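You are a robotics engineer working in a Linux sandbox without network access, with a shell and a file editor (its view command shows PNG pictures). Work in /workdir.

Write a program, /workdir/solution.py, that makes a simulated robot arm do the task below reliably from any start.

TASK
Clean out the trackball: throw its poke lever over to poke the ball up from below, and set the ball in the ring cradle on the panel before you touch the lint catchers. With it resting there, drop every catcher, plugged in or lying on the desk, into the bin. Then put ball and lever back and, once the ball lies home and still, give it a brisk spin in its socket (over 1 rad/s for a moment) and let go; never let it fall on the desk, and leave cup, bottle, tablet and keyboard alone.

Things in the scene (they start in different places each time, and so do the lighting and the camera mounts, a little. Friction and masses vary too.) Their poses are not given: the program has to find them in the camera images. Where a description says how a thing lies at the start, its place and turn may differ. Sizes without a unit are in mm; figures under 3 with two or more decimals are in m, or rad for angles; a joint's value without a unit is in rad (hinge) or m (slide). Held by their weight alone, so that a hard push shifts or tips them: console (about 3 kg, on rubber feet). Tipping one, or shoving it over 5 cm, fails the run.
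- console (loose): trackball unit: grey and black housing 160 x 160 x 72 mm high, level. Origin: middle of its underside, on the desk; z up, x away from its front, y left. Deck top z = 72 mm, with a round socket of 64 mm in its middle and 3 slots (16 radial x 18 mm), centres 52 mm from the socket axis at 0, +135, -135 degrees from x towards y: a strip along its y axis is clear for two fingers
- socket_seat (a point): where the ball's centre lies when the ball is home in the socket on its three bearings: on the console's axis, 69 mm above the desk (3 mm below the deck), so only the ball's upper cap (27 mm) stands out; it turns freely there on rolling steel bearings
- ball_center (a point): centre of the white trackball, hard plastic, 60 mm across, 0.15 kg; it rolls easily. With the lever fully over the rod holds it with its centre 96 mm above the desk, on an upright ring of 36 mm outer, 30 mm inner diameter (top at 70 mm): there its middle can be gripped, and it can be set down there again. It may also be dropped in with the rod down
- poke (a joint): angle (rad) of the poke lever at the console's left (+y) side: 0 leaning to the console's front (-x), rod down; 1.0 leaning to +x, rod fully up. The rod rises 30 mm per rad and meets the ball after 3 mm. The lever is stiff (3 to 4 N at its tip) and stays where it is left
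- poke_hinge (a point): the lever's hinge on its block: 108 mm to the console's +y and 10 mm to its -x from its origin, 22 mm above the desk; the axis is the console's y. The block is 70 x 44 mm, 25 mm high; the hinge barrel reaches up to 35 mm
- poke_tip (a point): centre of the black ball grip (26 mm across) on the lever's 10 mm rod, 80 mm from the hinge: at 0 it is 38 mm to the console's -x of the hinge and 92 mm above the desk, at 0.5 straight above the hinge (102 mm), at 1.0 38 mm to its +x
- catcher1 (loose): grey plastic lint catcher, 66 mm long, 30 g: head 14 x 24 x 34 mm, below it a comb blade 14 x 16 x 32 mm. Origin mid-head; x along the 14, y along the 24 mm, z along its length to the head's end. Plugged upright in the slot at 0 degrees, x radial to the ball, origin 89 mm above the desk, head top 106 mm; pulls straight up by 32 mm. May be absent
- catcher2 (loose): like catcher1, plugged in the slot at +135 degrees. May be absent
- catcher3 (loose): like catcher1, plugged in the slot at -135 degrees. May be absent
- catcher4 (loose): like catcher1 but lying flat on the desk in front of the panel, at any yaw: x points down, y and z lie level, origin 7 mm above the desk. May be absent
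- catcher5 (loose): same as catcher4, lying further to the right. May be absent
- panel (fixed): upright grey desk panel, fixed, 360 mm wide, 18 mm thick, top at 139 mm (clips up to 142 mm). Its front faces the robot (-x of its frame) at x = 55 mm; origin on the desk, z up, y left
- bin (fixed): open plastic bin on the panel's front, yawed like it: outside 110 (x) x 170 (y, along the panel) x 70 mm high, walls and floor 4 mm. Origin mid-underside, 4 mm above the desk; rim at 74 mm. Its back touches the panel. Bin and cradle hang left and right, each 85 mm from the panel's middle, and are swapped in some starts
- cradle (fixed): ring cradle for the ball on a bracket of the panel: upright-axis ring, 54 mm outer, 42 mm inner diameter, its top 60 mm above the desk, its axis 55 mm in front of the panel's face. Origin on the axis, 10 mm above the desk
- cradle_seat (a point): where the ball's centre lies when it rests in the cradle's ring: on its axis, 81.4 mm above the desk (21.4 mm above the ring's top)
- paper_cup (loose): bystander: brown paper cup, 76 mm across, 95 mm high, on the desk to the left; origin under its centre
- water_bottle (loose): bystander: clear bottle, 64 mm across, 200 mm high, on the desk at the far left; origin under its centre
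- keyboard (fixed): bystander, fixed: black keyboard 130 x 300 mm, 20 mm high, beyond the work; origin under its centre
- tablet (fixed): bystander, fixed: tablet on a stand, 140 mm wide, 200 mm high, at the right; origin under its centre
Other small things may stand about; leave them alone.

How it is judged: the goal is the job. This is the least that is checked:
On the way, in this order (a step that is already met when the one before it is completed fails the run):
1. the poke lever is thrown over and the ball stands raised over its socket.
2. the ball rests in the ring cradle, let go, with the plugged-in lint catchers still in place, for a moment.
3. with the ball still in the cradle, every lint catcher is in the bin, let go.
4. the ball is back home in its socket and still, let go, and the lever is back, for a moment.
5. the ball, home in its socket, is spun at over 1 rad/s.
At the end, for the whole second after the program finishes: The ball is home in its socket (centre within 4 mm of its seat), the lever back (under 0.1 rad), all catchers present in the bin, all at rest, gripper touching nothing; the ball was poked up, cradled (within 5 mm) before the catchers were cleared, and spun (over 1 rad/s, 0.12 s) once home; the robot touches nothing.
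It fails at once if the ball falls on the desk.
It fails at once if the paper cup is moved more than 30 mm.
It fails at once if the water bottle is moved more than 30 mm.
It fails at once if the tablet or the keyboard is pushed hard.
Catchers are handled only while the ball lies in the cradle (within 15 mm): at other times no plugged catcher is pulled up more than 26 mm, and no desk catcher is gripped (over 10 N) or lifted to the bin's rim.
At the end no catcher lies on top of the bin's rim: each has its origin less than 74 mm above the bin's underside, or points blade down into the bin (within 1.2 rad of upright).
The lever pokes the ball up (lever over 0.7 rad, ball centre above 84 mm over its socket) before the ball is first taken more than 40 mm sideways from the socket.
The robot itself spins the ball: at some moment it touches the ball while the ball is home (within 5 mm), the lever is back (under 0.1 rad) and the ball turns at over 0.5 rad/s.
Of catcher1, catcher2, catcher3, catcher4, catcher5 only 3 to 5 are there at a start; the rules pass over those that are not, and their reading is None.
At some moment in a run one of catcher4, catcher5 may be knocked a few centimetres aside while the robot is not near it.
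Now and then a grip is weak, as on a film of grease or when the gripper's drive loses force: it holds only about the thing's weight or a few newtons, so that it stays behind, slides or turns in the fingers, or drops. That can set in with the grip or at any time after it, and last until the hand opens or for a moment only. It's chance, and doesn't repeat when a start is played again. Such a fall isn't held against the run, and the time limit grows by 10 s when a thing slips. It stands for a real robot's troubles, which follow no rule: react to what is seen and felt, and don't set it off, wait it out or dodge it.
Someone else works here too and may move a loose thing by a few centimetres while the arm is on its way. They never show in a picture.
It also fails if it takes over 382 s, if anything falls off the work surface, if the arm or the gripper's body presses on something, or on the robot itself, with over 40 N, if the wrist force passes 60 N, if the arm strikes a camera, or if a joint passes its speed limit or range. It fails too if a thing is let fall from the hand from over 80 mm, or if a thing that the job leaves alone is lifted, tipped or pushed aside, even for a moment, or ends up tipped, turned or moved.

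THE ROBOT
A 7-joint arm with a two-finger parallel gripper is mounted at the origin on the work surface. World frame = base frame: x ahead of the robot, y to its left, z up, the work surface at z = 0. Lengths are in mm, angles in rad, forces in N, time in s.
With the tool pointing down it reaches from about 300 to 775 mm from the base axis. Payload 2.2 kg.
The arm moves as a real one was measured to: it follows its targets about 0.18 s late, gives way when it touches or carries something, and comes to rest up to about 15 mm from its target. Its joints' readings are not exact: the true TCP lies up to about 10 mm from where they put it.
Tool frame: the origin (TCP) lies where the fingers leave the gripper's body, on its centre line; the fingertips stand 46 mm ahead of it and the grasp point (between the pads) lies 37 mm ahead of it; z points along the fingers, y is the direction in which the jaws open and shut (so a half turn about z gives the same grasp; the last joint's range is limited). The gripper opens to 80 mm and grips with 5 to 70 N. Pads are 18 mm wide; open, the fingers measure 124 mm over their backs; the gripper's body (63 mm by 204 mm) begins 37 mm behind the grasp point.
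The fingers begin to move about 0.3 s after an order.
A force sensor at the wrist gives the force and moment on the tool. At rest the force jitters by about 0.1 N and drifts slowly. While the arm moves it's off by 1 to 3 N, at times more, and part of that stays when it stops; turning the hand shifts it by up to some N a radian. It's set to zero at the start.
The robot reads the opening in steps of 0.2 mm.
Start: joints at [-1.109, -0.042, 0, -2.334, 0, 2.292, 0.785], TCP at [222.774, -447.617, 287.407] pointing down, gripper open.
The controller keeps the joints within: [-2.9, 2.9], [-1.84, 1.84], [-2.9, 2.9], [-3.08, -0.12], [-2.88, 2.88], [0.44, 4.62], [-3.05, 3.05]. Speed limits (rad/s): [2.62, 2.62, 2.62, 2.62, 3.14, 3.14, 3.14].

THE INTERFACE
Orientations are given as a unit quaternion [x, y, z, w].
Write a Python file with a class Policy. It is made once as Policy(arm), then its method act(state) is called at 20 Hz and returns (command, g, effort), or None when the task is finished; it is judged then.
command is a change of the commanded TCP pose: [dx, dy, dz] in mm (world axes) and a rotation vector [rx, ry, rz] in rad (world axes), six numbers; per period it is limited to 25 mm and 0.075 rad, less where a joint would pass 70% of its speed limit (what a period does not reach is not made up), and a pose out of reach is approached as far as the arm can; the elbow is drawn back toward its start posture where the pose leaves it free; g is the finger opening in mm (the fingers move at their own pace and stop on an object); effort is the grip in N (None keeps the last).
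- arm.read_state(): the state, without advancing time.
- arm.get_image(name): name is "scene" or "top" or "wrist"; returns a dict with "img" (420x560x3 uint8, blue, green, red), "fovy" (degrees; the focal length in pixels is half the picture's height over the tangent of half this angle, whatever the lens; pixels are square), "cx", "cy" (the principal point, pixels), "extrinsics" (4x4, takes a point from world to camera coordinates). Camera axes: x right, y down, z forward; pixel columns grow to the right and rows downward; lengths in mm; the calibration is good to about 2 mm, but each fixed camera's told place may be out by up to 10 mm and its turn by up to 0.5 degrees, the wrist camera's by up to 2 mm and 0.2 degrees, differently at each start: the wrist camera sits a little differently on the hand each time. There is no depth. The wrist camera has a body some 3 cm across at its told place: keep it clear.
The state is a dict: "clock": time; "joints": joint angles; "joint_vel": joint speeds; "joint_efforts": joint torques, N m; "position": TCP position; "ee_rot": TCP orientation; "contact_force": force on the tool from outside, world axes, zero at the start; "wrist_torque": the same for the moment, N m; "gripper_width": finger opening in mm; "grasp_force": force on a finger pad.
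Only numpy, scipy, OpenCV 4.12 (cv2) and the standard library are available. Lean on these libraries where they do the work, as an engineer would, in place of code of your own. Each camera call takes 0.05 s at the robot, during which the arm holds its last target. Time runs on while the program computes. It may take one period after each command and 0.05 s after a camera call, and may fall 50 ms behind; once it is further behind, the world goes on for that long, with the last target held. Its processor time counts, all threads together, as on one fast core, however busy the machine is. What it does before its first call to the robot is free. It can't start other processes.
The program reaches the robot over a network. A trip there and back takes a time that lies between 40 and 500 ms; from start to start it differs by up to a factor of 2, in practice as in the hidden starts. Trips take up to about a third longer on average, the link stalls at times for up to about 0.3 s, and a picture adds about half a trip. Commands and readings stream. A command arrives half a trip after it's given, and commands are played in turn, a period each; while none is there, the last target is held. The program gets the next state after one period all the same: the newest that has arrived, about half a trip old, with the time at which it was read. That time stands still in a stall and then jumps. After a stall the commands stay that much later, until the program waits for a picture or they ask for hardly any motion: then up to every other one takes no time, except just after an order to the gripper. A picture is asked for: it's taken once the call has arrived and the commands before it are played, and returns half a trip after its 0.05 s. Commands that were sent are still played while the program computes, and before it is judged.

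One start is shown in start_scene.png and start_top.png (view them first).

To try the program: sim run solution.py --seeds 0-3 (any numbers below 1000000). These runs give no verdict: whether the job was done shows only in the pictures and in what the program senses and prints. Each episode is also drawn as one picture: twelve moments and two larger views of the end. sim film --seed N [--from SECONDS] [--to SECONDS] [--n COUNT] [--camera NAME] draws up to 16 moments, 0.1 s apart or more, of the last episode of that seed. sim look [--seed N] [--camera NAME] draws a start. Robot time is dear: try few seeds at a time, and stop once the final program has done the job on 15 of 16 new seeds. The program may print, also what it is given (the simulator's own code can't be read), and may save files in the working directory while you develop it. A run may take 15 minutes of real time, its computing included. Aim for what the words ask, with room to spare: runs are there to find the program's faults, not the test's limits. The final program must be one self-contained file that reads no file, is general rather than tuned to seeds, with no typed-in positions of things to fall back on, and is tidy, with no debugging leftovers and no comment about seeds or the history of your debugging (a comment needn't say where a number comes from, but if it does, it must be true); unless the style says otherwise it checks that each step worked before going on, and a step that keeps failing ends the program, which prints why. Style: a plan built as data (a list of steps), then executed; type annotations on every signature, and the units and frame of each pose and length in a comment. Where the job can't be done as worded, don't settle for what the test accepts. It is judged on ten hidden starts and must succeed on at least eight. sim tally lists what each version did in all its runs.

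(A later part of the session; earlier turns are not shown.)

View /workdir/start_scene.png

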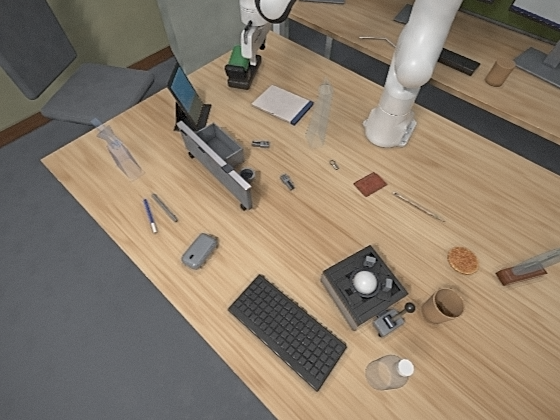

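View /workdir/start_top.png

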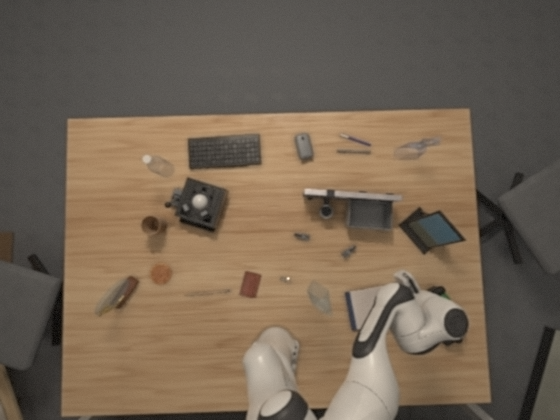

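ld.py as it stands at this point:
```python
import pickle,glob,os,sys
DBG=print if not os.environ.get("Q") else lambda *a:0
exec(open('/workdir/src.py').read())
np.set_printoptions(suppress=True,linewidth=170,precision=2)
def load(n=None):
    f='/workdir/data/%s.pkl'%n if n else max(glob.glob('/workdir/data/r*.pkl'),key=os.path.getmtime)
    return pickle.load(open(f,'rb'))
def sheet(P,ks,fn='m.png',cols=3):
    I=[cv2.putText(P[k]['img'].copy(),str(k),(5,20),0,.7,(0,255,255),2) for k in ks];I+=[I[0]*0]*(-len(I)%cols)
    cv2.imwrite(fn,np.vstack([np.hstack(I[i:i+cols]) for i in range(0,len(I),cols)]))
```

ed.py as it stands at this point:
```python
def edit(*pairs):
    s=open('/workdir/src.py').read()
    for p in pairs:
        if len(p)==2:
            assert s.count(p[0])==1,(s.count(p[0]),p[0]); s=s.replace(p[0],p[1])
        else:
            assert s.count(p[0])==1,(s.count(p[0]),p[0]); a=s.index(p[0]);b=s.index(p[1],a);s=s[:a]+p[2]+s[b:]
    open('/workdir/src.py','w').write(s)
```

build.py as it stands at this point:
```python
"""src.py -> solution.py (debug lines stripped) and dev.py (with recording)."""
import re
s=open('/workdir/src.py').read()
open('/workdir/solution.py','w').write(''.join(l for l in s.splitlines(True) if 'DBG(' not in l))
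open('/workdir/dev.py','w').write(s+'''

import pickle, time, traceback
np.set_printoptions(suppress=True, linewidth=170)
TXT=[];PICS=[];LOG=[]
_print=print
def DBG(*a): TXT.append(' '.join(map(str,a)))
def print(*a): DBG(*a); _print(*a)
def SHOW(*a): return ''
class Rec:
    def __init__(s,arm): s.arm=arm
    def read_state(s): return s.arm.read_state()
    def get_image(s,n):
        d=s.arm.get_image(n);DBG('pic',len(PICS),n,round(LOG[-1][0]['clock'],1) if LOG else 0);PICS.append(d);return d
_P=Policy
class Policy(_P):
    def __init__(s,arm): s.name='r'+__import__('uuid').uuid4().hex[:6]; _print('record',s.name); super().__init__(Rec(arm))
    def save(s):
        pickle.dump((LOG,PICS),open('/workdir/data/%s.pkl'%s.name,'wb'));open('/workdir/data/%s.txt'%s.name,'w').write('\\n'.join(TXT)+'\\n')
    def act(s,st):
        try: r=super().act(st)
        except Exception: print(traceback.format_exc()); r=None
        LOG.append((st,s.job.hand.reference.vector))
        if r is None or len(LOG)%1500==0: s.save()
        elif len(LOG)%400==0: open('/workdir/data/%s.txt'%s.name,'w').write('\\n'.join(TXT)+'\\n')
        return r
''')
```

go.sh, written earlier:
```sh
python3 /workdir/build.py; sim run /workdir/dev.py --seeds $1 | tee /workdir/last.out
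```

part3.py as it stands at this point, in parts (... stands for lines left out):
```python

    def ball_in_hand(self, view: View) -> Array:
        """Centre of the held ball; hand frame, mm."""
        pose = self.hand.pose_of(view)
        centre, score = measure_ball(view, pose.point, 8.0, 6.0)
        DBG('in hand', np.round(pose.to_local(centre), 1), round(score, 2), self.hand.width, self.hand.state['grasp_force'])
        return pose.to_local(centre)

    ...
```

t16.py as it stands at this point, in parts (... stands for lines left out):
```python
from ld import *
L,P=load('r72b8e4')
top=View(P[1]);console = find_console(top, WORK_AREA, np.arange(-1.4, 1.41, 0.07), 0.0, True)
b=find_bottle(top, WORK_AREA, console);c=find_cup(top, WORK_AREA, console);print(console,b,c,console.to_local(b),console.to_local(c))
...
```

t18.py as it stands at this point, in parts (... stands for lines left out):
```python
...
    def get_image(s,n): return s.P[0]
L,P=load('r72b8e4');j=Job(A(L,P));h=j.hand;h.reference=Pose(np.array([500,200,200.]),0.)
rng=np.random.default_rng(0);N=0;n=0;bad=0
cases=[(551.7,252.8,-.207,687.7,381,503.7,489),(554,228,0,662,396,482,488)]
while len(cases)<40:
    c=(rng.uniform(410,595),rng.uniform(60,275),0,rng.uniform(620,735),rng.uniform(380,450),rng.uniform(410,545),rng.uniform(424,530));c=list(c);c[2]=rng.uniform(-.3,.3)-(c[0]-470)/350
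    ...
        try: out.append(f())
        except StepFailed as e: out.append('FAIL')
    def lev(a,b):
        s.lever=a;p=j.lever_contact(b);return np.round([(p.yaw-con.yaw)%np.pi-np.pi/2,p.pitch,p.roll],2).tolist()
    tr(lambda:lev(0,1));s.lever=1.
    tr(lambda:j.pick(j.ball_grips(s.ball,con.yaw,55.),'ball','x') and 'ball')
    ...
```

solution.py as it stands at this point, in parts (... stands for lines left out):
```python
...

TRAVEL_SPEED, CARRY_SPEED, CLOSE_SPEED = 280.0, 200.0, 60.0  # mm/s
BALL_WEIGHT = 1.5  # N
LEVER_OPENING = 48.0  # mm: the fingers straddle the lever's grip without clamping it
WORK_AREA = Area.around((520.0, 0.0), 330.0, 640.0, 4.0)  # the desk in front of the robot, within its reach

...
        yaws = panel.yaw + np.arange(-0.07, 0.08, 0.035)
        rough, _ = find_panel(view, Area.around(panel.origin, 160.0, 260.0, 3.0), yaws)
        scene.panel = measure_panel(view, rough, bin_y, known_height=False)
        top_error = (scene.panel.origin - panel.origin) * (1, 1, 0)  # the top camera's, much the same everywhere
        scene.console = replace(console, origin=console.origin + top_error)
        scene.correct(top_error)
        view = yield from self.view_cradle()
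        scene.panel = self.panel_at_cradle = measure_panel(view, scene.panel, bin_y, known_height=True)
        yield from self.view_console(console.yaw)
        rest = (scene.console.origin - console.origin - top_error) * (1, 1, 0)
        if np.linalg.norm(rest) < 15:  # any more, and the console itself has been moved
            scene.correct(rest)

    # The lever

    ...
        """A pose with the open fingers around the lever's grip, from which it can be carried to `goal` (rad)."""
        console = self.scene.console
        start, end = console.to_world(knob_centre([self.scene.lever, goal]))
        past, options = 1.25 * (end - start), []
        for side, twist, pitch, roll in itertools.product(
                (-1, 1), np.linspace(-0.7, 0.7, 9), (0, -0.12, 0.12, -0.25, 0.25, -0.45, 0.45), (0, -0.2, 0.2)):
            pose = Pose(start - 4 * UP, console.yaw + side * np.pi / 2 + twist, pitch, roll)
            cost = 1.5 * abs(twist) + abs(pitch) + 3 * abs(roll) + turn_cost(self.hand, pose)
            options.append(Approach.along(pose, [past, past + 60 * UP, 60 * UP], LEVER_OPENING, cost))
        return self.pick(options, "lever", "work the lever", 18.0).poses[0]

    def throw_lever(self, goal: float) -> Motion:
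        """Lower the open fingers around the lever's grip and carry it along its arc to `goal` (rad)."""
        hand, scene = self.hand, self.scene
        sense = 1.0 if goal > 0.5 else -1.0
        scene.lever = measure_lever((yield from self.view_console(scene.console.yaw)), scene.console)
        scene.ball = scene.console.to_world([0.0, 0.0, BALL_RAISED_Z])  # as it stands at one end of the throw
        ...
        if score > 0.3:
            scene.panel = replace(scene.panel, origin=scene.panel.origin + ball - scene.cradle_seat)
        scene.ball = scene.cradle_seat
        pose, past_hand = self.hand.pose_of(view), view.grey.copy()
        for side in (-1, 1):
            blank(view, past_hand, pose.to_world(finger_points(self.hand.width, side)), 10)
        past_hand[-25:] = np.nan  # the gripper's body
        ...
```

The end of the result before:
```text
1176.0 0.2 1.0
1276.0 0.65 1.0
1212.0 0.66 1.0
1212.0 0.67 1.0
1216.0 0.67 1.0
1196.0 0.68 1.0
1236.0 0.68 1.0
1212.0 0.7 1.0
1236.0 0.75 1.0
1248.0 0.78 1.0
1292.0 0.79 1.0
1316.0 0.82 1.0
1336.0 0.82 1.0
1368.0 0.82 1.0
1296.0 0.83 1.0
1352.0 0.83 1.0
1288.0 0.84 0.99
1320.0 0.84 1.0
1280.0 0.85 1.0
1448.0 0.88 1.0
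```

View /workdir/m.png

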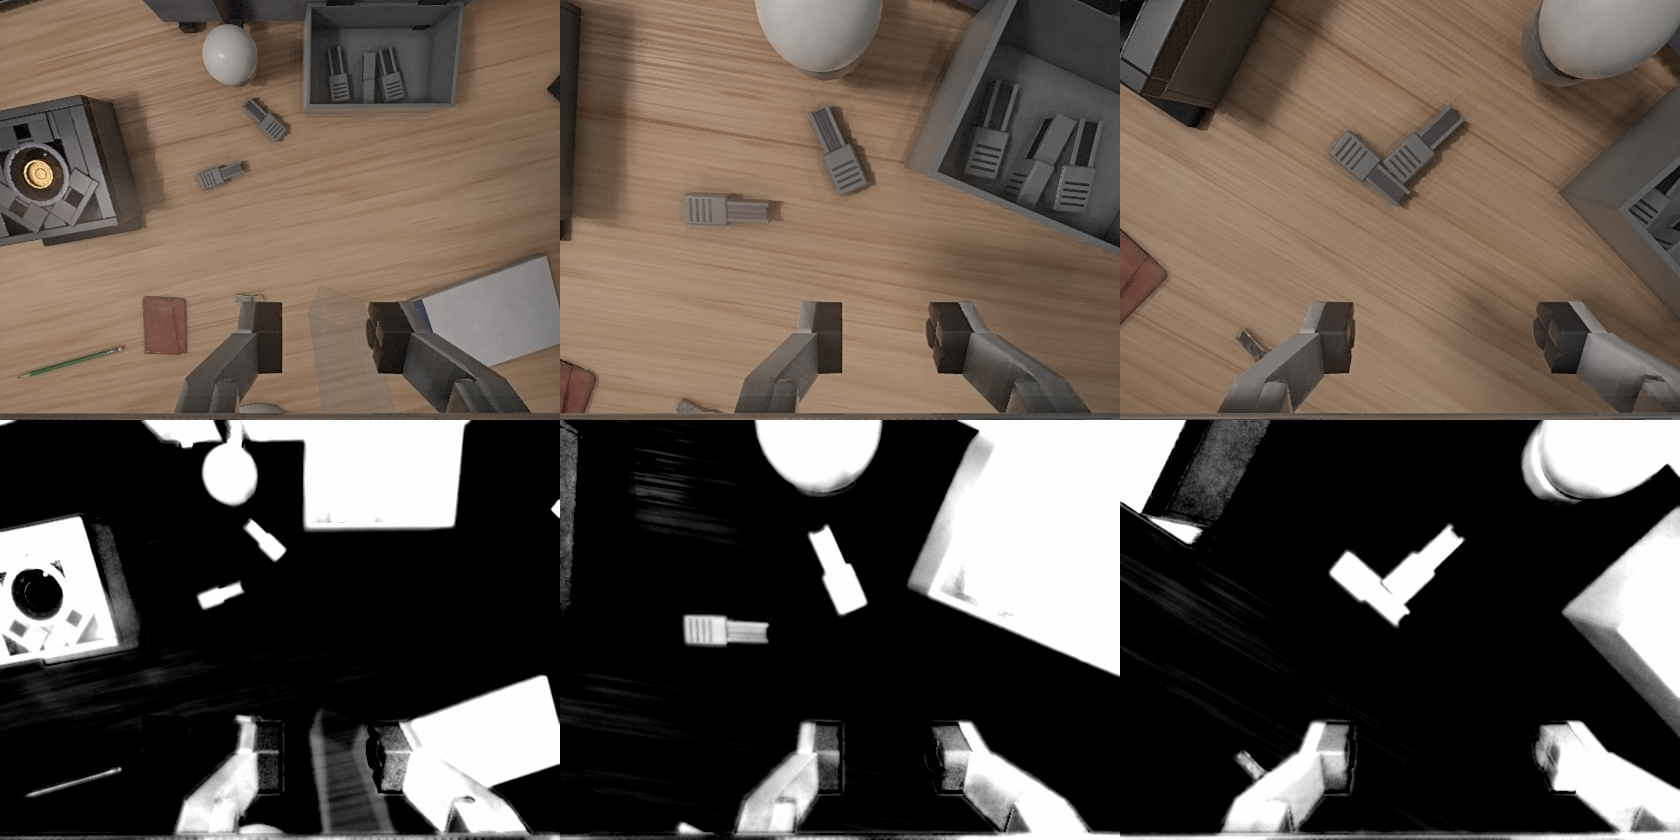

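```bash
cd /workdir && cat t7.py; cat > t19.py <<'E'
import os;os.environ['Q']='1'
from ld import *
import re
SHOW=lambda *a:0
class A:
    def __init__(s,L,P): s.L,s.P=L,P
    def read_state(s): return s.L[0][0]
    def get_image(s,n): return s.P[0]
fc=find_catchers;G=[1]
def find_catchers(view,shown,area,z): return fc(view,np.clip(G[0]*shown,-1,1),area,z)
num=lambda s:[float(x) for x in re.findall(r'-?\d+\.?\d*(?:e-?\d+)?',s.replace('float64',''))]
tot=0
for f in sorted(glob.glob('data/r*.txt'),key=os.path.getmtime)[-21:]:
    T=open(f).read().splitlines()
    if not any(l.startswith('reg') for l in T): continue
    L,P=load(f[5:-4]);j=Job(A(L,P));top=View(P[1]);_,by=find_panel(top, WORK_AREA, np.arange(-0.7, 0.71, 0.035))
    for i,l in enumerate(T):
        if l.startswith('panel'): n=num(l)[-4:];pan=Frame(np.array(n[:3]),n[3])
        if l.startswith('console'): n=num(l);con=Frame(np.array(n[1:4]),n[4])
        if l.startswith('reg'):
            k,t=int(T[i-1].split()[1]),float(T[i-1].split()[3]);j.hand.state=min(L,key=lambda e:abs(e[0]['clock']-t))[0];R=[]
            for G[0] in (1,2.):
                j.scene=Scene(con,pan,by,None,None,None,1.,[]);j.console_from_above=con;j.panel_at_cradle=pan
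                R.append([np.r_[c.frame.origin[:2],c.frame.yaw%6.283*20] for c in j.see_catchers(View(P[k]),Area.around((470,-50.0),200.0,420.0,2.0))])
            tot+=1
            if len(R[0])!=len(R[1]) or any(min(np.abs(a-b).max() for b in R[1])>3 for a in R[0]): print(f,k,np.round(R[0]).tolist(),np.round(R[1]).tolist())
print(tot)
E
python3 t19.py
```

```text
from ld import *
import ld,re
class FH(Hand):
    def __init__(s,L,P):
        s.state=L[0][0];v=View(P[0]);s.camera=s.pose.to_local(v.eye);s.camera_axes=v.extrinsics[:3,:3]@s.pose.matrix;s.body=np.vstack([body_points(), s.camera + sphere_points(27.0)]);s.held=None;s.reference=s.pose;s.opening=80
def job(n):
    T=open('data/%s.txt'%n).read();L,P=load(n)
    m=re.findall(r'^panel Frame\(origin=array\((\[.*?\])\), yaw=np.float64\((.*?)\)\)$',T,re.M)[-1];p=Frame(np.array(eval(m[0])),float(m[1]))
    m=re.findall(r'^console \S+ \[(.*?)\] (\S+)',T,re.M)[0];c=Frame(np.array(m[0].split(),float),float(m[1]))
    by=find_panel(View(P[1]),WORK_AREA,np.arange(-.7,.71,.035))[1]
    J=Job.__new__(Job);J.hand=FH(L,P);J.scene=Scene(c,p,by,None,None,None,1.0,[]);J.panel_at_cradle=p;J.console_from_above=c;J.scene.ball=J.scene.cradle_seat
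    J.scene.clutter=find_clutter(View(P[1]),J.scene)
    tm={int(a):float(b) for a,b in re.findall(r'^pic (\d+) \w+ (\S+)',T,re.M)}
    return J,L,P,tm,T
def replay(n,ks,fn='m.png'):
    J,L,P,tm,T=job(n);ims=[];t=np.array([l[0]['clock'] for l in L]);out={}
    def SHOW(v,sh):
        im=v.colour.astype(np.uint8);im[np.isnan(sh)]//=2;im[np.isnan(sh),0]+=100;im[sh>0,2]=200;ims.append(im);return ''
    ld.SHOW=SHOW
    for k in ks:
        J.hand.state=L[np.argmin(abs(t-tm[k]))][0];v=View(P[k]);print('pic',k)
        C=J.see_catchers(v,Area.around((470,-50),200,420,2.));out[k]=C
        for cc in C:
            for q in v.project(cc.points()[1::2]): cv2.circle(ims[-1],(round(q[0]),round(q[1])),1,(0,255,0),-1)
        cv2.putText(ims[-1],str(k),(5,20),0,.7,(0,255,255),2)
    ims+=[ims[0]*0]*(-len(ims)%3);cv2.imwrite(fn,np.vstack([np.hstack(ims[i:i+3]) for i in range(0,len(ims),3)]));return J,out
if __name__=='__main__': replay(sys.argv[1],eval(sys.argv[2]))
Traceback (most recent call last):
  File "/workdir/t19.py", line 24, in <module>
    R.append([np.r_[c.frame.origin[:2],c.frame.yaw%6.283*20] for c in j.see_catchers(View(P[k]),Area.around((470,-50.0),200.0,420.0,2.0))])
                                                                      ~~~~~~~~~~~~~~^^^^^^^^^^^^^^^^^^^^^^^^^^^^^^^^^^^^^^^^^^^^^^^^^^^^^
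  File "<string>", line 1569, in see_catchers
NameError: name 'SHOW' is not defined
```

```bash
cd /workdir && sed -i "s/^from ld import \*/exec(open('ld.py').read())/" t19.py && python3 t19.py
```

```text
data/r1dcab1.txt 17 [[316.0, -302.0, 4.0]] [[317.0, -302.0, 5.0], [456.0, -78.0, 59.0]]
data/r1dcab1.txt 19 [] [[455.0, -79.0, 59.0]]
data/r70d60e.txt 18 [[503.0, -150.0, 12.0]] [[502.0, -150.0, 12.0], [453.0, -50.0, 97.0]]
134
```

```bash
cd /workdir && grep -A5 -E "^pic (17|19|2[0-9]) " data/r1dcab1.txt | cut -c1-130 | head -70; Q=1 python3 -c "
from ld import *
L,P=load('r1dcab1');sheet(P,[17,19,20,21,22,23])"
```

View /workdir/m.png

```text
pic 17 wrist 116.8
reg 0.0 [0. 0. 0.] 0.33 [-0.4 -0.4 -0. ]

patch [284.  89.   5.] 260.0 -1.0 0.0 False [134. -61.   5.] -0.12
patch [ 330. -298.    5.] 1304.0 0.58 1.0 False [ 317. -301.    5.] 0.23
patch [444. -77.   5.] 1176.0 0.38 1.0 False [456. -79.   5.] 2.96
--
pic 19 wrist 137.9
reg 0.0 [0. 0. 0.] 0.31 [-1.  -0.2 -0. ]

patch [282.  89.   5.] 284.0 -1.0 0.0 False [131. -62.   5.] -0.12
patch [443. -77.   5.] 1188.0 0.41 1.0 False [455. -79.   5.] 2.96
settle 141.3 9 [-0.8 -0.   0.1] [-0.007  0.002 -0.004] [-0.6  0.8 -0. ]
pic 20 wrist 141.3
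reg 0.67 [-5.3 -2.3  0. ] 0.7 [ 3.8  1.2 -0. ]

patch [275. -46.   5.] 200.0 0.0 0.0 False [300. -71.   5.] 0.65
patch [448. -74.   5.] 1384.0 0.71 1.0 False [460. -76.   5.] 2.96
settle 144.0 6 [ 0.6  0.5 -0. ] [-0.002  0.003 -0.002] [-1.2  0.7 -0.4]
pic 21 wrist 144.0
reg 0.0 [0. 0. 0.] 0.0 [0. 0. 0.]

patch [444. -73.   5.] 1244.0 0.69 1.0 False [456. -75.   5.] 2.96
choose [448.31 -73.78  13.6    2.96   0.     0.  ] 46.0 0.31 room 12.0
settle 148.1 2 [1.6 0.1 1.3] [-0.004 -0.016  0.004] [-1.6 -0.4 -0.3]
--
pic 22 wrist 161.6
reg 0.26 [-11.2  -0.4   0. ] 0.44 [-0.6 -1.6 -0. ]

patch [282.  89.   5.] 328.0 -1.0 0.0 False [211.  24.   5.] 2.87
settle 164.7 8 [-2.9 -0.5  3. ] [ 0.     0.002 -0.002] [-1.4 -0.2 -0.2]
pic 23 wrist 164.6
reg 0.23 [-5.9 -0.7  0. ] 0.58 [ 3.4 -0.9 -0. ]

settle 167.1 2 [-0.3  3.4 -0.1] [ 0.004 -0.005  0.   ] [-1.9  0.  -0.3]
pic 24 wrist 167.1
reg 0.0 [0. 0. 0.] 0.6 [-0.8  2.9 -0. ]

settle 170.7 2 [-1.5 -0.   0.4] [-0.001 -0.017 -0.004] [-0.4  0.8 -0.3]
pic 25 wrist 170.7
cradled [-1.1 -0.4  0. ] 0.32
 170.7 s  done: bin the catchers on the desk
choose [562.77 -57.15  87.44   0.01   0.3    0.  ] 80.0 0.15 room 12.0
settle 173.1 10 [-1.3  0.3  0.8] [-0.006 -0.01   0.004] [-0.8  1.  -0.1]
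settle 174.9 2 [ 0.6  0.1 -0.9] [-0.001 -0.008 -0.001] [-0.5  0.6  0.2]
--
pic 26 wrist 180.0
console 180.0 [468.8 208.5   2.9] 0.33
choose [468.8  208.48 100.36   0.33   0.     0.  ] 80.0 0.0 room 12.0
settle 182.8 18 [-0.6 -1.1 -0.5] [ 0.003 -0.003 -0.003] [-0.6  1.2 -1.6]
settle 186.0 33 [ 0.2  0.5 -0.3] [ 0.002  0.001 -0.002] [-1.1  0.8 -1.5]
set down [ 0.1 -1.  -3.5 -0.   0.  -0. ] [-1.7  1.   2.8]
--
pic 27 wrist 191.0
console 191.1 [468.8 208.5   2.9] 0.33
ball [-0.2  0.5 98.2] 0.68
 191.1 s  done: put the ball back
settle 192.6 2 [-0.2  0.   1.1] [ 0.001 -0.     0.   ] [-0.6  0.9  0.1]
pic 28 wrist 192.5
console 192.6 [468.8 208.5   2.9] 0.329
choose [459.33 319.44  91.85   1.9    0.     0.  ] 48.0 0.19 room 18.0
settle 195.7 6 [-0.  -0.8  2.1] [-0.001 -0.009 -0.001] [-1.6  0.6  0.1]
settle 197.7 8 [-0.4  0.   0.7] [-0.002 -0.003  0.007] [-1.6  0.4 -0.1]
lever end [-4.8 -4.  -1.9 -0.   0.  -0. ] [3.1 3.1 0.8]
--
pic 29 wrist 204.9
console 204.9 [468.8 208.6   2.9] 0.33
lever -0.004999999999999866
ball [-0.1  0.2 70. ] 0.76
 204.9 s  done: put the lever back
```

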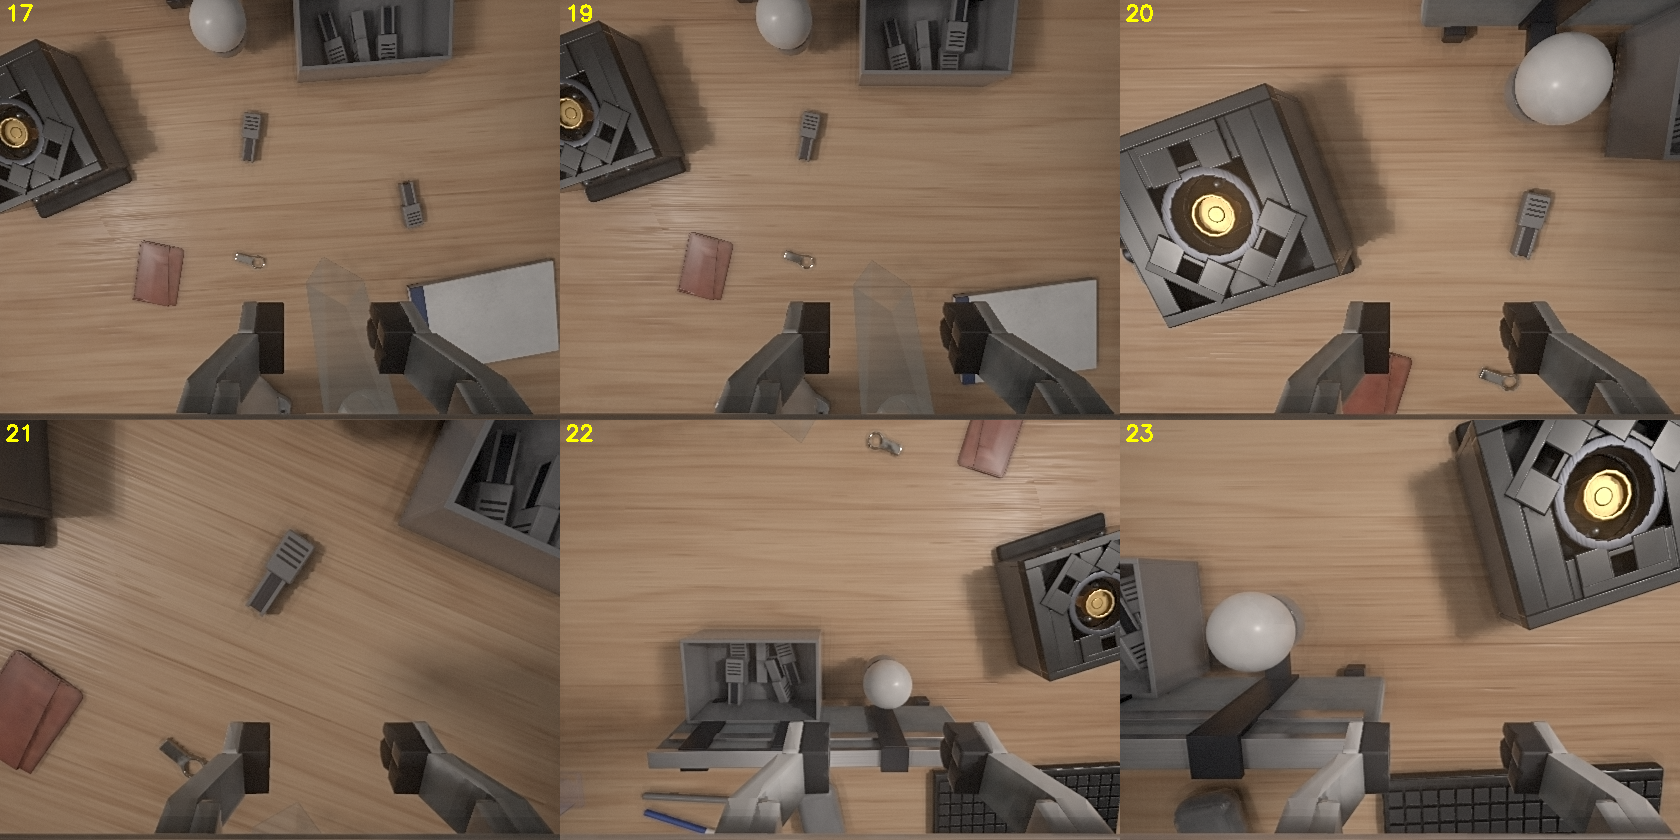

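```bash
cd /workdir && sed -i 's/np.clip(G\[0\]\*shown,-1,1)/np.clip(G[0]*shown+float(sys.argv[2])*(G[0]!=2),-1,1)/; s/for G\[0\] in (1,2.)/for G[0] in (2,float(sys.argv[1]))/' t19.py && (python3 t19.py 2.5 0.25 & python3 t19.py 4 0.9 > o2; wait; echo; cat o2)
```

```text
data/r07f402.txt 25 [[452.0, 109.0, 21.0], [502.0, -97.0, 73.0]] [[503.0, -97.0, 73.0], [469.0, 137.0, 84.0]]
134

134
```

```bash
cd /workdir && python3 - <<'E'
from ed import edit
edit(('''        pose, past_hand = self.hand.pose_of(view), view.grey.copy()
''','''        pose = self.hand.pose_of(view)
        past_hand = np.clip(3.0 * view.grey + 0.5, -1.0, 1.0)  # warm light may tint a catcher
'''))
E
python3 build.py; awk 'length>120{print NR": "length}' solution.py; grep -nE "DBG|SHOW|seed|open\(" solution.py; python3 - <<'E'
import ast,re
s=open('/workdir/solution.py').read();t=ast.parse(s)
for n in ast.walk(t):
    if isinstance(n,ast.FunctionDef):
        if n.returns is None or any(a.annotation is None and a.arg!='self' for a in n.args.args): print('unannotated',n.name)
        if len(re.findall(r'\b'+n.name+r'\b',s))<2: print('unused',n.name)
for w in set(re.findall(r'\b[A-Z][A-Z_]{2,}\b',s)):
    if len(re.findall(r'\b'+w+r'\b',s))<2: print('once',w)
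E
sim run solution.py --seeds 200-207 > f1.out; grep -vE "done: (find|poke|set|bin the pl|put|spin)|drawn|printed" f1.out | sed 's/peaks (.*limit)//'; sim tally | tail -2
```

```text
unused act
once BORDER_CONSTANT
once MORPH_CLOSE
once MORPH_OPEN
seed 200: ran (233.61 s, 6.14 s of it while the program computed)
  : {'wrist_N': 9.98, 'joint_speed': 0.55}
     173.8 s  done: bin the catchers on the desk
     231.9 s  done: let the ball run out
seed 201: ran (201.31 s, 2.21 s of it while the program computed)
  : {'wrist_N': 8.19, 'joint_speed': 0.51}; upsets: ['catcher5 knocked at 45.1 s']
      81.0 s  bin the plugged catchers, try 1: the thing slipped out of the fingers
     145.2 s  done: bin the catchers on the desk
     199.7 s  done: let the ball run out
seed 202: ran (199.6 s, 1.84 s of it while the program computed)
  : {'wrist_N': 13.1, 'joint_speed': 0.53}; upsets: ['catcher4 knocked at 22.6 s']
      62.0 s  bin the plugged catchers, try 1: the fingers closed to 24 mm with 1 N
     141.4 s  done: bin the catchers on the desk
     197.8 s  done: let the ball run out
seed 203: ran (227.32 s, 3.05 s of it while the program computed)
  : {'wrist_N': 10.73, 'joint_speed': 0.55}; upsets: ['catcher4 was moved 23 mm at 7.8 s', 'catcher5 knocked at 15.7 s']
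     169.7 s  done: bin the catchers on the desk
     225.7 s  done: let the ball run out
seed 204: ran (184.12 s, 1.46 s of it while the program computed)
  : {'wrist_N': 10.15, 'joint_speed': 0.5}; upsets: ['catcher4 knocked at 58.4 s']
     123.6 s  done: bin the catchers on the desk
     182.3 s  done: let the ball run out
seed 205: ran (247.28 s, 2.98 s of it while the program computed)
  : {'wrist_N': 16.65, 'joint_speed': 0.54}; upsets: ['catcher4 was moved 21 mm at 7.6 s', 'catcher4 knocked at 14.3 s']
      35.7 s  set the ball in the cradle, try 1: the fingers closed to 60 mm with 6 N
      79.3 s  bin the plugged catchers, try 1: the fingers closed to 24 mm with 4 N
     188.9 s  done: bin the catchers on the desk
     245.7 s  done: let the ball run out
seed 206: ran (236.62 s, 5.67 s of it while the program computed)
  : {'wrist_N': 19.48, 'joint_speed': 0.53}; upsets: ['catcher4 was moved 22 mm at 6.0 s', 'catcher5 knocked at 63.9 s']
     143.2 s  bin the catchers on the desk, try 1: the fingers closed to 66 mm with 7 N
     177.8 s  done: bin the catchers on the desk
     234.9 s  done: let the ball run out
seed 207: ran (22.95 s, 4.66 s of it while the program computed)
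  : {'wrist_N': 1.52, 'joint_speed': 0.24}; upsets: ['catcher4 was moved 16 mm at 8.1 s', 'catcher4 knocked at 9.0 s']
      13.3 s  poke the ball up, try 1: there is no room for the hand to work the lever
      15.7 s  poke the ball up, try 2: there is no room for the hand to work the lever
      18.1 s  poke the ball up, try 3: there is no room for the hand to work the lever
      20.4 s  poke the ball up, try 4: there is no room for the hand to work the lever
    Giving up: could not poke the ball up in 4 tries.
8 run
version 17, /workdir/dev.py: 1 runs, on seeds 105; peak wrist force 13 N, highest fall 17 mm, largest shift of a thing to be left alone 0 mm
version 18, solution.py as it stands: 8 runs, on seeds 200-207; peak wrist force 20 N, highest fall 45 mm, largest shift of a thing to be left alone 0 mm
```

```bash
cd /workdir && grep drawn f1.out; sh go.sh 207-207 > /dev/null; f=$(ls -t data/*.txt|head -1); echo $f; head -18 $f | cut -c1-200; sed -i "s/load('r72b8e4')/load()/" t16.py; python3 t16.py; sim film --seed 201 --from 78 --to 83 --n 12 --camera wrist
```

View /workdir/m.png

```text
seed 200 drawn, picture: /workdir/pics/film_69_200.png
seed 201 drawn, picture: /workdir/pics/film_69_201.png
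seed 202 drawn, picture: /workdir/pics/film_69_202.png
seed 203 drawn, picture: /workdir/pics/film_69_203.png
seed 204 drawn, picture: /workdir/pics/film_69_204.png
seed 205 drawn, picture: /workdir/pics/film_69_205.png
seed 206 drawn, picture: /workdir/pics/film_69_206.png
seed 207 drawn, picture: /workdir/pics/film_69_207.png
data/r2d921f.txt
pic 0 wrist 0
pic 1 top 0.8
cup [462. 500.   0.] 0.23
clutter [(array([ 10.,   0., 130.]), array([210., 800., 130.])), (array([ 196., -454.,   60.]), array([166.,  56.,  60.])), (array([ 176., -186.,   60.]), array([38., 36., 60.])), (array([ 432., -580.
settle 4.3 7 [1.9 1.5 4.7] [-0.    -0.004  0.002] [-0.4  0.3  0.3]
pic 2 wrist 4.3
panel Frame(origin=array([ 570., -284.,    0.]), yaw=-0.13999999999999946) Frame(origin=array([ 577.84319359, -294.60000558,    3.66933859]), yaw=np.float64(-0.11539031767881588))
settle 6.1 2 [-0.1  1.9  6.1] [ 0.    -0.002  0.001] [-1.   0.3 -0.2]
pic 3 wrist 6.1
panel Frame(origin=array([ 575.69785803, -292.87795109,    3.66933859]), yaw=np.float64(-0.11288855938808619))
settle 9.8 6 [0.  3.  3.4] [ 0.007 -0.     0.004] [-0.   0.5 -0.1]
pic 4 wrist 9.8
console 9.8 [562.3 265.7   1.1] -0.041
settle 11.3 2 [0.6 1.3 2.9] [ 0.004  0.    -0.001] [-0.1  0.5  0.2]
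pic 5 wrist 11.2
console 11.3 [562.3 266.2   2.6] -0.032
  11.3 s  done: find console and panel
settle 12.7 2 [0.2 0.3 3. ] [ 0.001 -0.002 -0.   ] [ 0.   0.5 -0.2]
cup [462. 500.   0.] 0.23
Frame(origin=array([538., 264.,   0.]), yaw=-0.06999999999999873) [650. 416.   0.] [462. 500.   0.] [101.09 159.46   0.  ] [-92.32 230.11   0.  ]
picture: /workdir/pics/part_4_201.png
```

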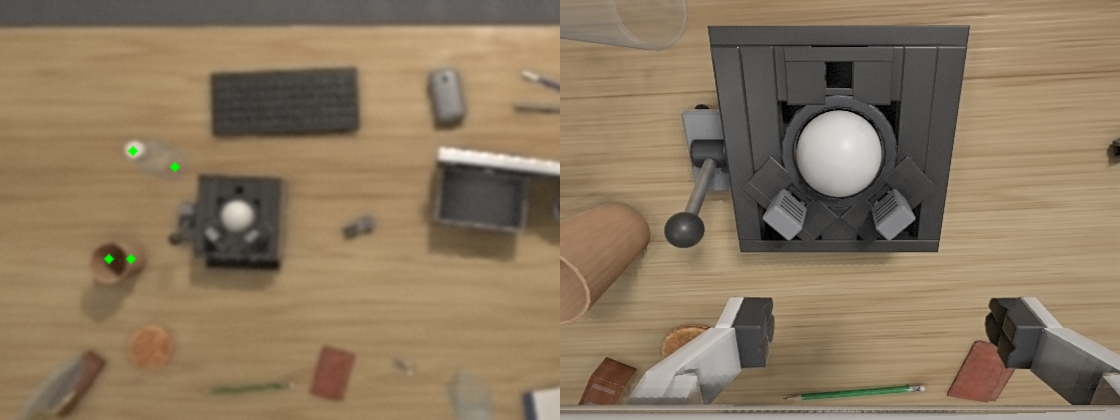

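```bash
cd /workdir && python3 - <<'E'
from ed import edit
edit(('''        rest = (scene.console.origin - console.origin - top_error) * (1, 1, 0)
        if np.linalg.norm(rest) < 15:  # any more, and the console itself has been moved
            scene.correct(rest)
''','''        scene.correct((scene.console.origin - console.origin - top_error) * (1, 1, 0))  # they stand by the console
'''),
("the top camera's, much the same everywhere","the top camera's, roughly the same all over the desk"),
('''        past, options = 1.25 * (end - start), []
''','''        stroke = (end - start) * (1 + (LEVER_OPENING / 2 - KNOB_RADIUS) / np.linalg.norm(end - start + 1e-6))
        options = []
'''),
('[past, past + 60 * UP, 60 * UP]','[stroke, stroke + 60 * UP, 60 * UP]'),
('''        for side, twist, pitch, roll in itertools.product(
                (-1, 1), np.linspace(-0.7, 0.7, 9), (0, -0.12, 0.12, -0.25, 0.25, -0.45, 0.45), (0, -0.2, 0.2)):
''','''        for side, twist, pitch, roll in itertools.product(
                (-1, 1), np.linspace(-0.7, 0.7, 9), np.linspace(-0.6, 0.6, 9), np.linspace(-0.3, 0.3, 5)):
'''),
('LEVER_OPENING = 48.0','LEVER_OPENING = 46.0'))
s=open('t18.py').read()
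s=s.replace("(554,228,0,662,396,482,488)]","(554,228,0,662,396,482,488),(562.3,266.2,-.032,674.3,418.2,486,502)]").replace("<215:","<195:")
s=s.replace("s.lever=a;p=j.lever_contact(b);return np.round([(p.yaw-con.yaw)%np.pi-np.pi/2,p.pitch,p.roll],2).tolist()","s.lever=a;p=j.lever_contact(b);return np.round([(p.yaw-con.yaw)%np.pi-np.pi/2,p.pitch,p.roll],2).tolist(),LAST[0][4]")
s="import os;exec(open('ld.py').read())\nLAST=[0]\ndef DBG(*a): LAST[0]=a[1:]\n"+s.replace("from ld import *\n","")
open('t18.py','w').write(s)
E
python3 t18.py | sed "s/'ball', 'plug', 'plug', 'plug', //; s/np.float64//g"
```

View /workdir/pics/part_4_201.png

View /workdir/pics/film_69_201.png

```text
share 0.030694668820678513
[107. 153.] 187 [([-0.35, 0.45, -0.15], 11.9), ([-0.17, 0.6, 0.0], 11.2), 40, 'view'] 2.6
[108. 168.] 200 [([-0.18, 0.45, -0.15], 16.5), ([0.0, 0.6, 0.0], 18.0), 40, 'view'] 1.1
[107. 156.] 189 [([-0.35, 0.45, -0.3], 15.7), ([-0.17, 0.45, -0.3], 18.0), 40, 'view'] 2.3
[ 47. 181.] 186 [([-0.35, -0.15, 0.15], 3.2), ([0.18, 0.6, -0.3], 9.2), 26, 'view'] 2.8
[ 23. 187.] 189 [([-0.17, -0.15, 0.15], 7.2), ([-0.17, -0.15, 0.15], 7.3), 31, 'view'] 2.8
[ 93. 152.] 179 [([-0.7, -0.15, 0.0], 1.7), 'FAIL', 30, 'view'] 3.1
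[ 44. 187.] 192 [([0.0, -0.15, 0.15], 6.8), ([0.35, 0.45, -0.3], 12.1), 32, 'view'] 2.6
[102. 136.] 170 [([-0.52, 0.6, -0.3], 5.3), ([-0.7, 0.45, -0.3], 12.5), 30, 'view'] 4.0
[ 11. 191.] 191 [([-0.18, -0.15, 0.0], 5.7), ([-0.18, -0.15, 0.15], 7.3), 35, 'view'] 2.4
[ 25. 166.] 168 ['FAIL', 'FAIL', 10, 'view'] 2.2
[ 52. 183.] 190 [([-0.35, -0.15, 0.15], 7.7), ([0.17, 0.6, -0.15], 12.1), 30, 'view'] 2.8
[ 35. 178.] 181 [([-0.0, -0.15, 0.3], 2.7), ([-0.18, -0.15, 0.15], 2.6), 22, 'view'] 3.0
[  3. 178.] 178 ['FAIL', 'FAIL', 22, 'view'] 2.5
[ 54. 177.] 185 [([0.0, -0.15, 0.3], 2.1), ([0.18, 0.45, -0.3], 10.7), 24, 'view'] 2.9
[ 44. 183.] 188 [([-0.17, -0.15, 0.15], 6.7), ([-0.35, -0.15, 0.15], 7.8), 28, 'view'] 2.8
[ 99. 166.] 193 [([-0.0, 0.45, 0.0], 7.4), ([0.0, 0.6, 0.0], 13.1), 40, 'view'] 1.6
[110. 157.] 192 [([-0.17, 0.45, 0.0], 10.3), ([-0.17, 0.45, -0.15], 17.1), 40, 'view'] 1.6
[ 16. 191.] 192 [([0.18, -0.15, 0.0], 3.5), ([0.18, -0.15, 0.0], 1.7), 35, 'view'] 2.8
[-30. 185.] 188 [([0.18, -0.15, 0.3], 6.1), ([0.0, -0.15, 0.3], 3.2), 29, 'view'] 2.5
[ 13. 190.] 191 [([-0.17, -0.15, 0.15], 7.3), ([0.35, 0.6, -0.15], 6.7), 34, 'view'] 2.9
[ 18. 191.] 192 [([0.0, -0.15, 0.3], 6.1), ([0.35, 0.6, 0.0], 4.9), 35, 'view'] 2.9
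[ 56. 163.] 173 ['FAIL', ([0.0, 0.45, -0.3], 1.7), 13, 'view'] 2.2
[ 81. 169.] 187 [([-0.0, 0.6, 0.0], 3.9), ([0.0, 0.45, -0.15], 9.9), 31, 'view'] 2.2
[ 65. 178.] 190 [([-0.35, -0.15, 0.0], 5.7), ([0.18, 0.45, -0.15], 10.3), 30, 'view'] 2.9
[131. 138.] 190 [([-0.35, 0.45, -0.3], 15.7), ([-0.35, 0.45, -0.15], 11.9), 40, 'view'] 3.1
[ 69. 152.] 166 ['FAIL', 'FAIL', 10, 'view'] 2.4
[ 47. 158.] 165 ['FAIL', 'FAIL', 4, 'view'] 2.0
[ 59. 137.] 149 ['FAIL', 'ball', 'FAIL', 'plug', 'plug', 'FAIL', -7, 'view'] 1.8
[  3. 166.] 166 ['FAIL', 'FAIL', 10, 'view'] 2.5
[114. 140.] 181 ['FAIL', 'FAIL', 40, 'view'] 3.4
[ 64. 167.] 179 [([0.0, 0.6, -0.3], 4.5), ([0.0, 0.45, -0.3], 7.1), 20, 'view'] 2.8
[132. 128.] 184 [([-0.52, 0.3, -0.15], 7.7), ([-0.35, 0.45, -0.15], 10.1), 40, 'view'] 3.8
[ 35. 180.] 183 [([0.0, -0.15, 0.3], 4.4), ([0.35, 0.6, -0.15], 4.8), 24, 'view'] 2.9
[115. 120.] 166 [([-0.7, 0.3, -0.15], 1.6), ([-0.53, 0.45, -0.15], 4.8), 29, 'view'] 4.5
[ 17. 177.] 178 ['FAIL', 'FAIL', 21, 'view'] 3.0
[  7. 164.] 164 ['FAIL', 'FAIL', 8, 'view'] 2.2
[ 52. 160.] 168 ['FAIL', 'FAIL', 8, 'view'] 2.6
[112. 156.] 192 [([-0.17, 0.45, -0.15], 12.8), ([-0.17, 0.45, -0.15], 16.2), 40, 'view'] 2.1
[ 83. 164.] 184 [([-0.0, 0.45, -0.15], 2.7), ([0.0, 0.45, 0.0], 3.5), 29, 'view'] 2.2
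[ 54. 186.] 194 [([-0.0, -0.15, 0.0], 6.3), ([0.17, 0.6, -0.15], 15.1), 34, 'view'] 1.8
```

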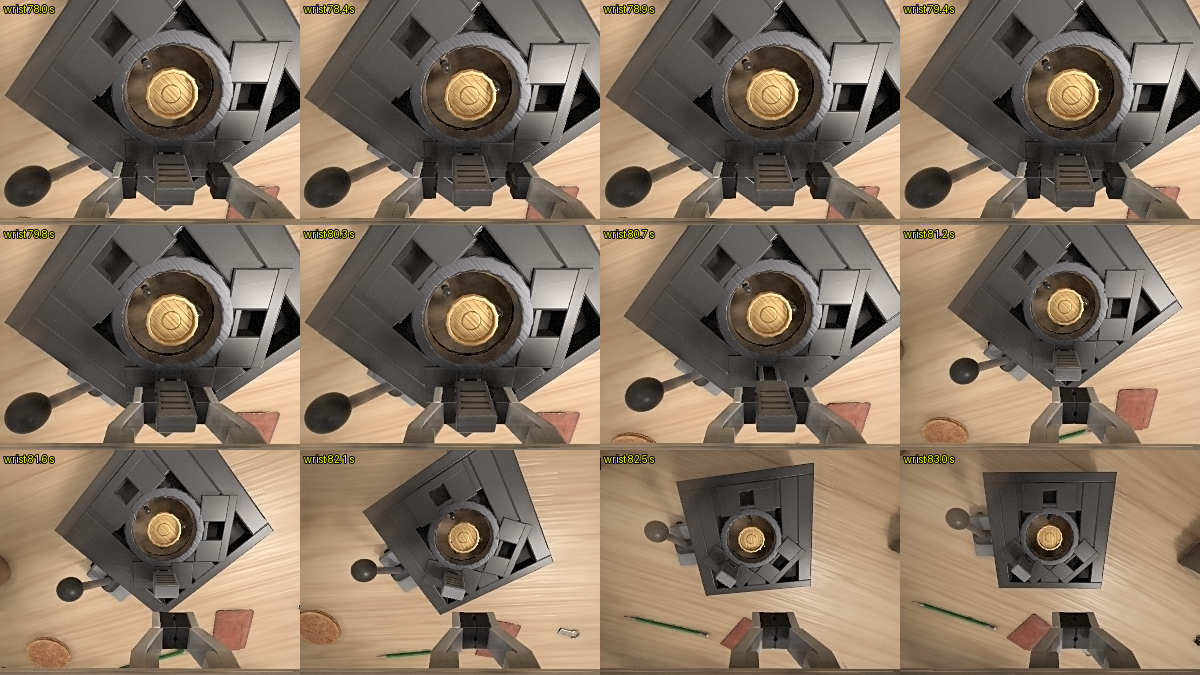

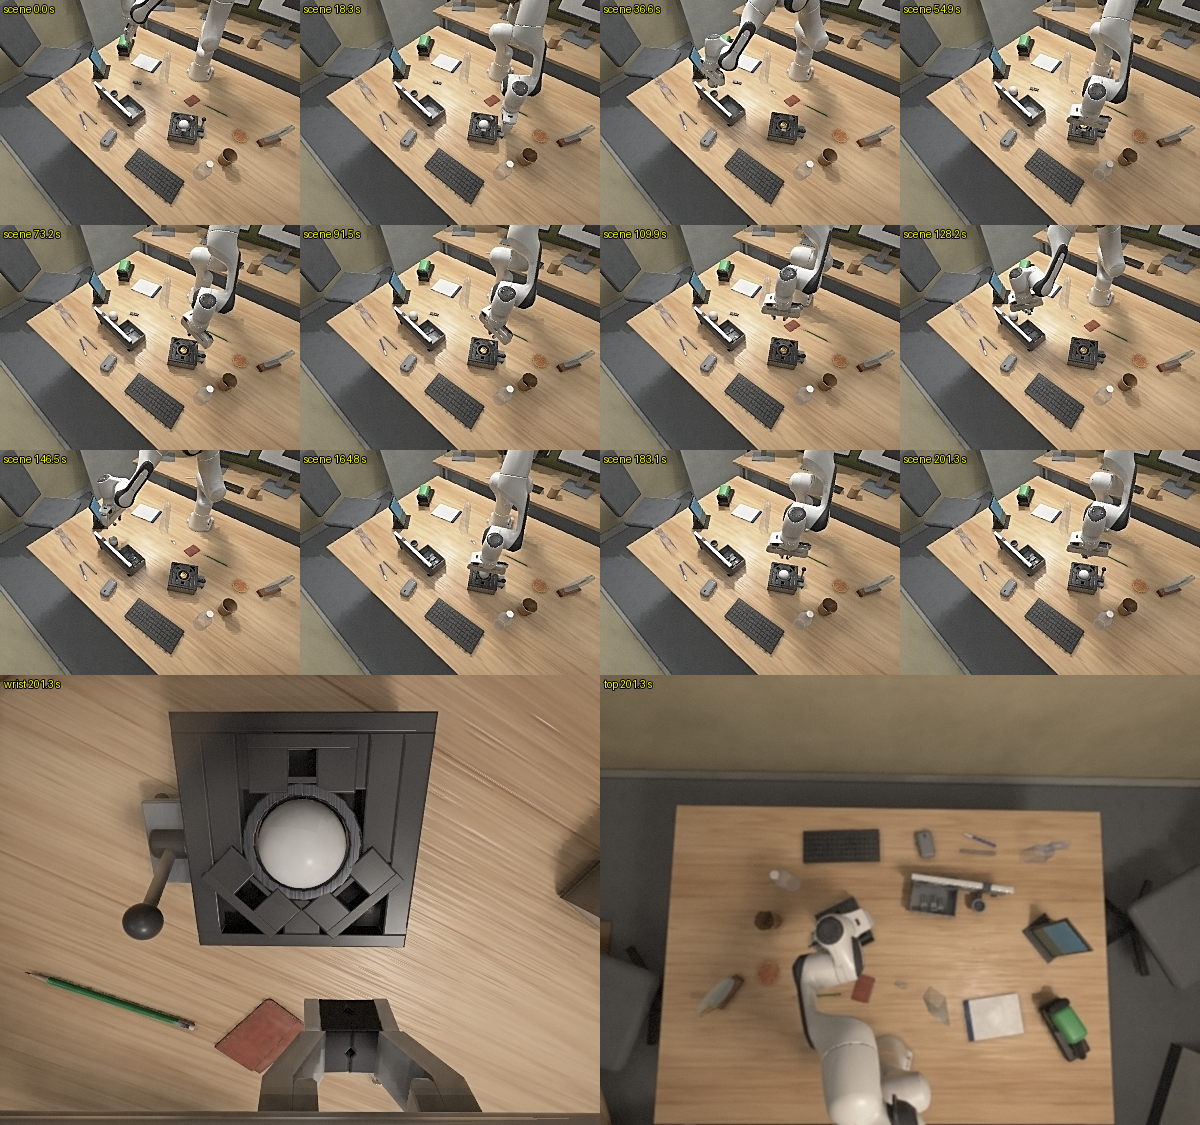

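```bash
cd /workdir && python3 - <<'E'
from ed import edit
edit(('''        stroke = (end - start) * (1 + (LEVER_OPENING / 2 - KNOB_RADIUS) / np.linalg.norm(end - start + 1e-6))
''','''        stroke = end - start + np.sign(goal - 0.5) * (LEVER_OPENING / 2 - KNOB_RADIUS) * console.matrix[:, 0]
'''),
("sense = 1.0 if goal > 0.5 else -1.0","sense = np.sign(goal - 0.5)"))
E
python3 build.py; awk 'length>120{print NR": "length}' solution.py; sim run solution.py --seeds 207 | sed 's/peaks (.*limit)//'; sim tally | tail -1; sim film --seed 207 --from 16 --to 30 --n 12
```

```text
1267: 123
seed 207: ran (187.36 s, 2.54 s of it while the program computed)
  : {'wrist_N': 13.02, 'joint_speed': 0.48}; upsets: ['catcher4 was moved 16 mm at 7.5 s', 'catcher4 knocked at 8.8 s']
  printed:
      11.3 s  done: find console and panel
      26.3 s  done: poke the ball up
      49.8 s  done: set the ball in the cradle
      98.5 s  done: bin the plugged catchers
     129.6 s  done: bin the catchers on the desk
     152.7 s  done: put the ball back
     166.6 s  done: put the lever back
     175.8 s  done: spin the ball
     185.7 s  done: let the ball run out
seed 207 drawn, picture: /workdir/pics/film_71_207.png
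1 run
version 20, solution.py as it stands: 1 runs, on seeds 207; peak wrist force 13 N, highest fall 20 mm, largest shift of a thing to be left alone 0 mm
picture: /workdir/pics/part_5_207.png
```

View /workdir/pics/part_5_207.png

```bash
cd /workdir && python3 - <<'E'
from ed import edit
edit(("  # the top camera's, roughly the same all over the desk","  # the top camera's, much alike all over"))
E
python3 build.py; awk 'length>120{print NR": "length}' solution.py; sim run solution.py --seeds 300-307 > f2.out; grep -vE "done: (find|poke|set|bin the pl|put|spin)|printed" f2.out | sed 's/peaks (.*limit)//'; sim tally | tail -1
```

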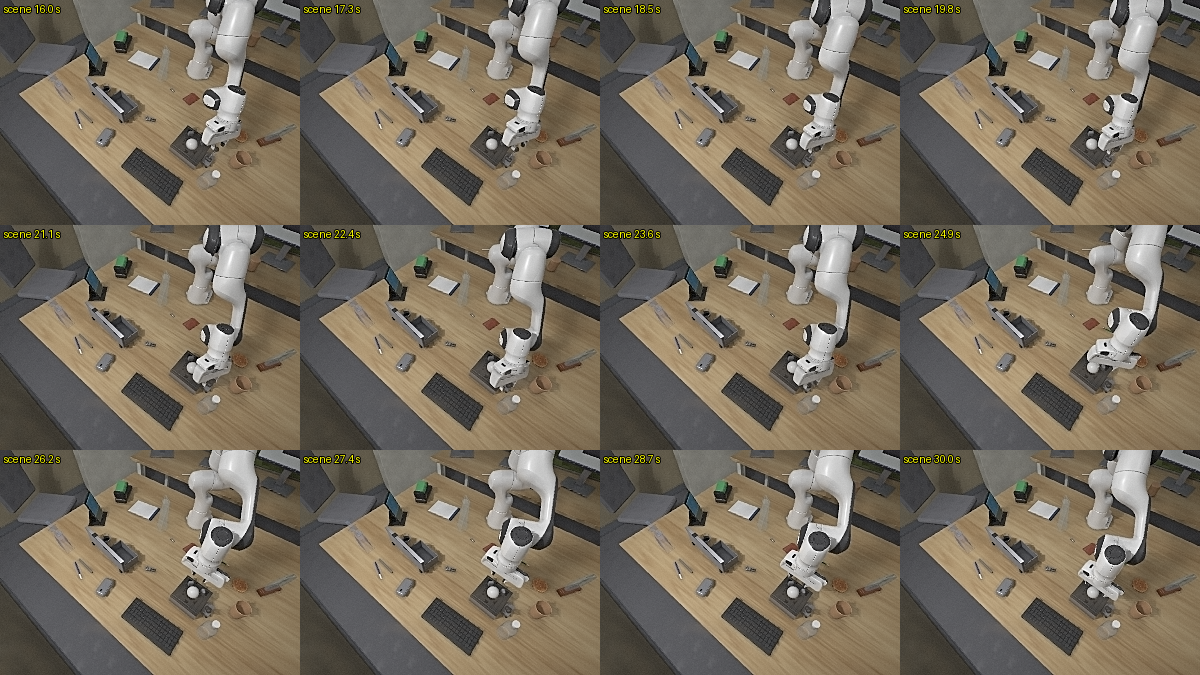

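```text
seed 300: ran (184.82 s, 1.54 s of it while the program computed)
  : {'wrist_N': 9.66, 'joint_speed': 0.46}; upsets: ['catcher5 was moved 15 mm at 5.5 s']
     126.6 s  done: bin the catchers on the desk
     183.2 s  done: let the ball run out
seed 301: ran (234.35 s, 13.01 s of it while the program computed)
  : {'wrist_N': 9.24, 'joint_speed': 0.68}; upsets: ['catcher4 was moved 23 mm at 5.6 s']
     177.6 s  done: bin the catchers on the desk
     232.6 s  done: let the ball run out
seed 302: ran (193.53 s, 1.75 s of it while the program computed)
  : {'wrist_N': 9.82, 'joint_speed': 0.53}; upsets: ['catcher4 was moved 35 mm at 5.7 s']
     136.6 s  done: bin the catchers on the desk
     191.9 s  done: let the ball run out
seed 303: ran (197.49 s, 1.62 s of it while the program computed)
  : {'wrist_N': 16.07, 'joint_speed': 0.54}; upsets: ['catcher4 knocked at 63.8 s']
      32.5 s  set the ball in the cradle, try 1: the fingers closed to 60 mm with 10 N
     137.0 s  done: bin the catchers on the desk
     195.9 s  done: let the ball run out
seed 304: ran (255.95 s, 14.05 s of it while the program computed)
  : {'wrist_N': 9.86, 'joint_speed': 0.51}
     138.9 s  bin the catchers on the desk, try 1: the thing slipped out of the fingers
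     197.6 s  done: bin the catchers on the desk
     254.2 s  done: let the ball run out
seed 305: ran (200.81 s, 1.45 s of it while the program computed)
  : {'wrist_N': 9.46, 'joint_speed': 0.5}; upsets: ['catcher5 was moved 32 mm at 3.0 s', 'catcher5 knocked at 16.8 s']
     142.9 s  done: bin the catchers on the desk
     199.1 s  done: let the ball run out
seed 306: ran (246.5 s, 3.85 s of it while the program computed)
  : {'wrist_N': 11.19, 'joint_speed': 0.49}; upsets: ['catcher4 was moved 31 mm at 5.8 s']
     154.0 s  bin the catchers on the desk, try 1: the thing slipped out of the fingers
     184.8 s  done: bin the catchers on the desk
     244.7 s  done: let the ball run out
seed 307: ran (224.18 s, 2.38 s of it while the program computed)
  : {'wrist_N': 9.78, 'joint_speed': 0.48}
     164.1 s  done: bin the catchers on the desk
     222.5 s  done: let the ball run out
seed 300 drawn, picture: /workdir/pics/film_79_300.png
seed 301 drawn, picture: /workdir/pics/film_79_301.png
seed 302 drawn, picture: /workdir/pics/film_79_302.png
seed 303 drawn, picture: /workdir/pics/film_79_303.png
seed 304 drawn, picture: /workdir/pics/film_79_304.png
seed 305 drawn, picture: /workdir/pics/film_79_305.png
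seed 306 drawn, picture: /workdir/pics/film_79_306.png
seed 307 drawn, picture: /workdir/pics/film_79_307.png
8 run
version 21, solution.py as it stands: 8 runs, on seeds 300-307; peak wrist force 16 N, highest fall 25 mm, largest shift of a thing to be left alone 0 mm
```

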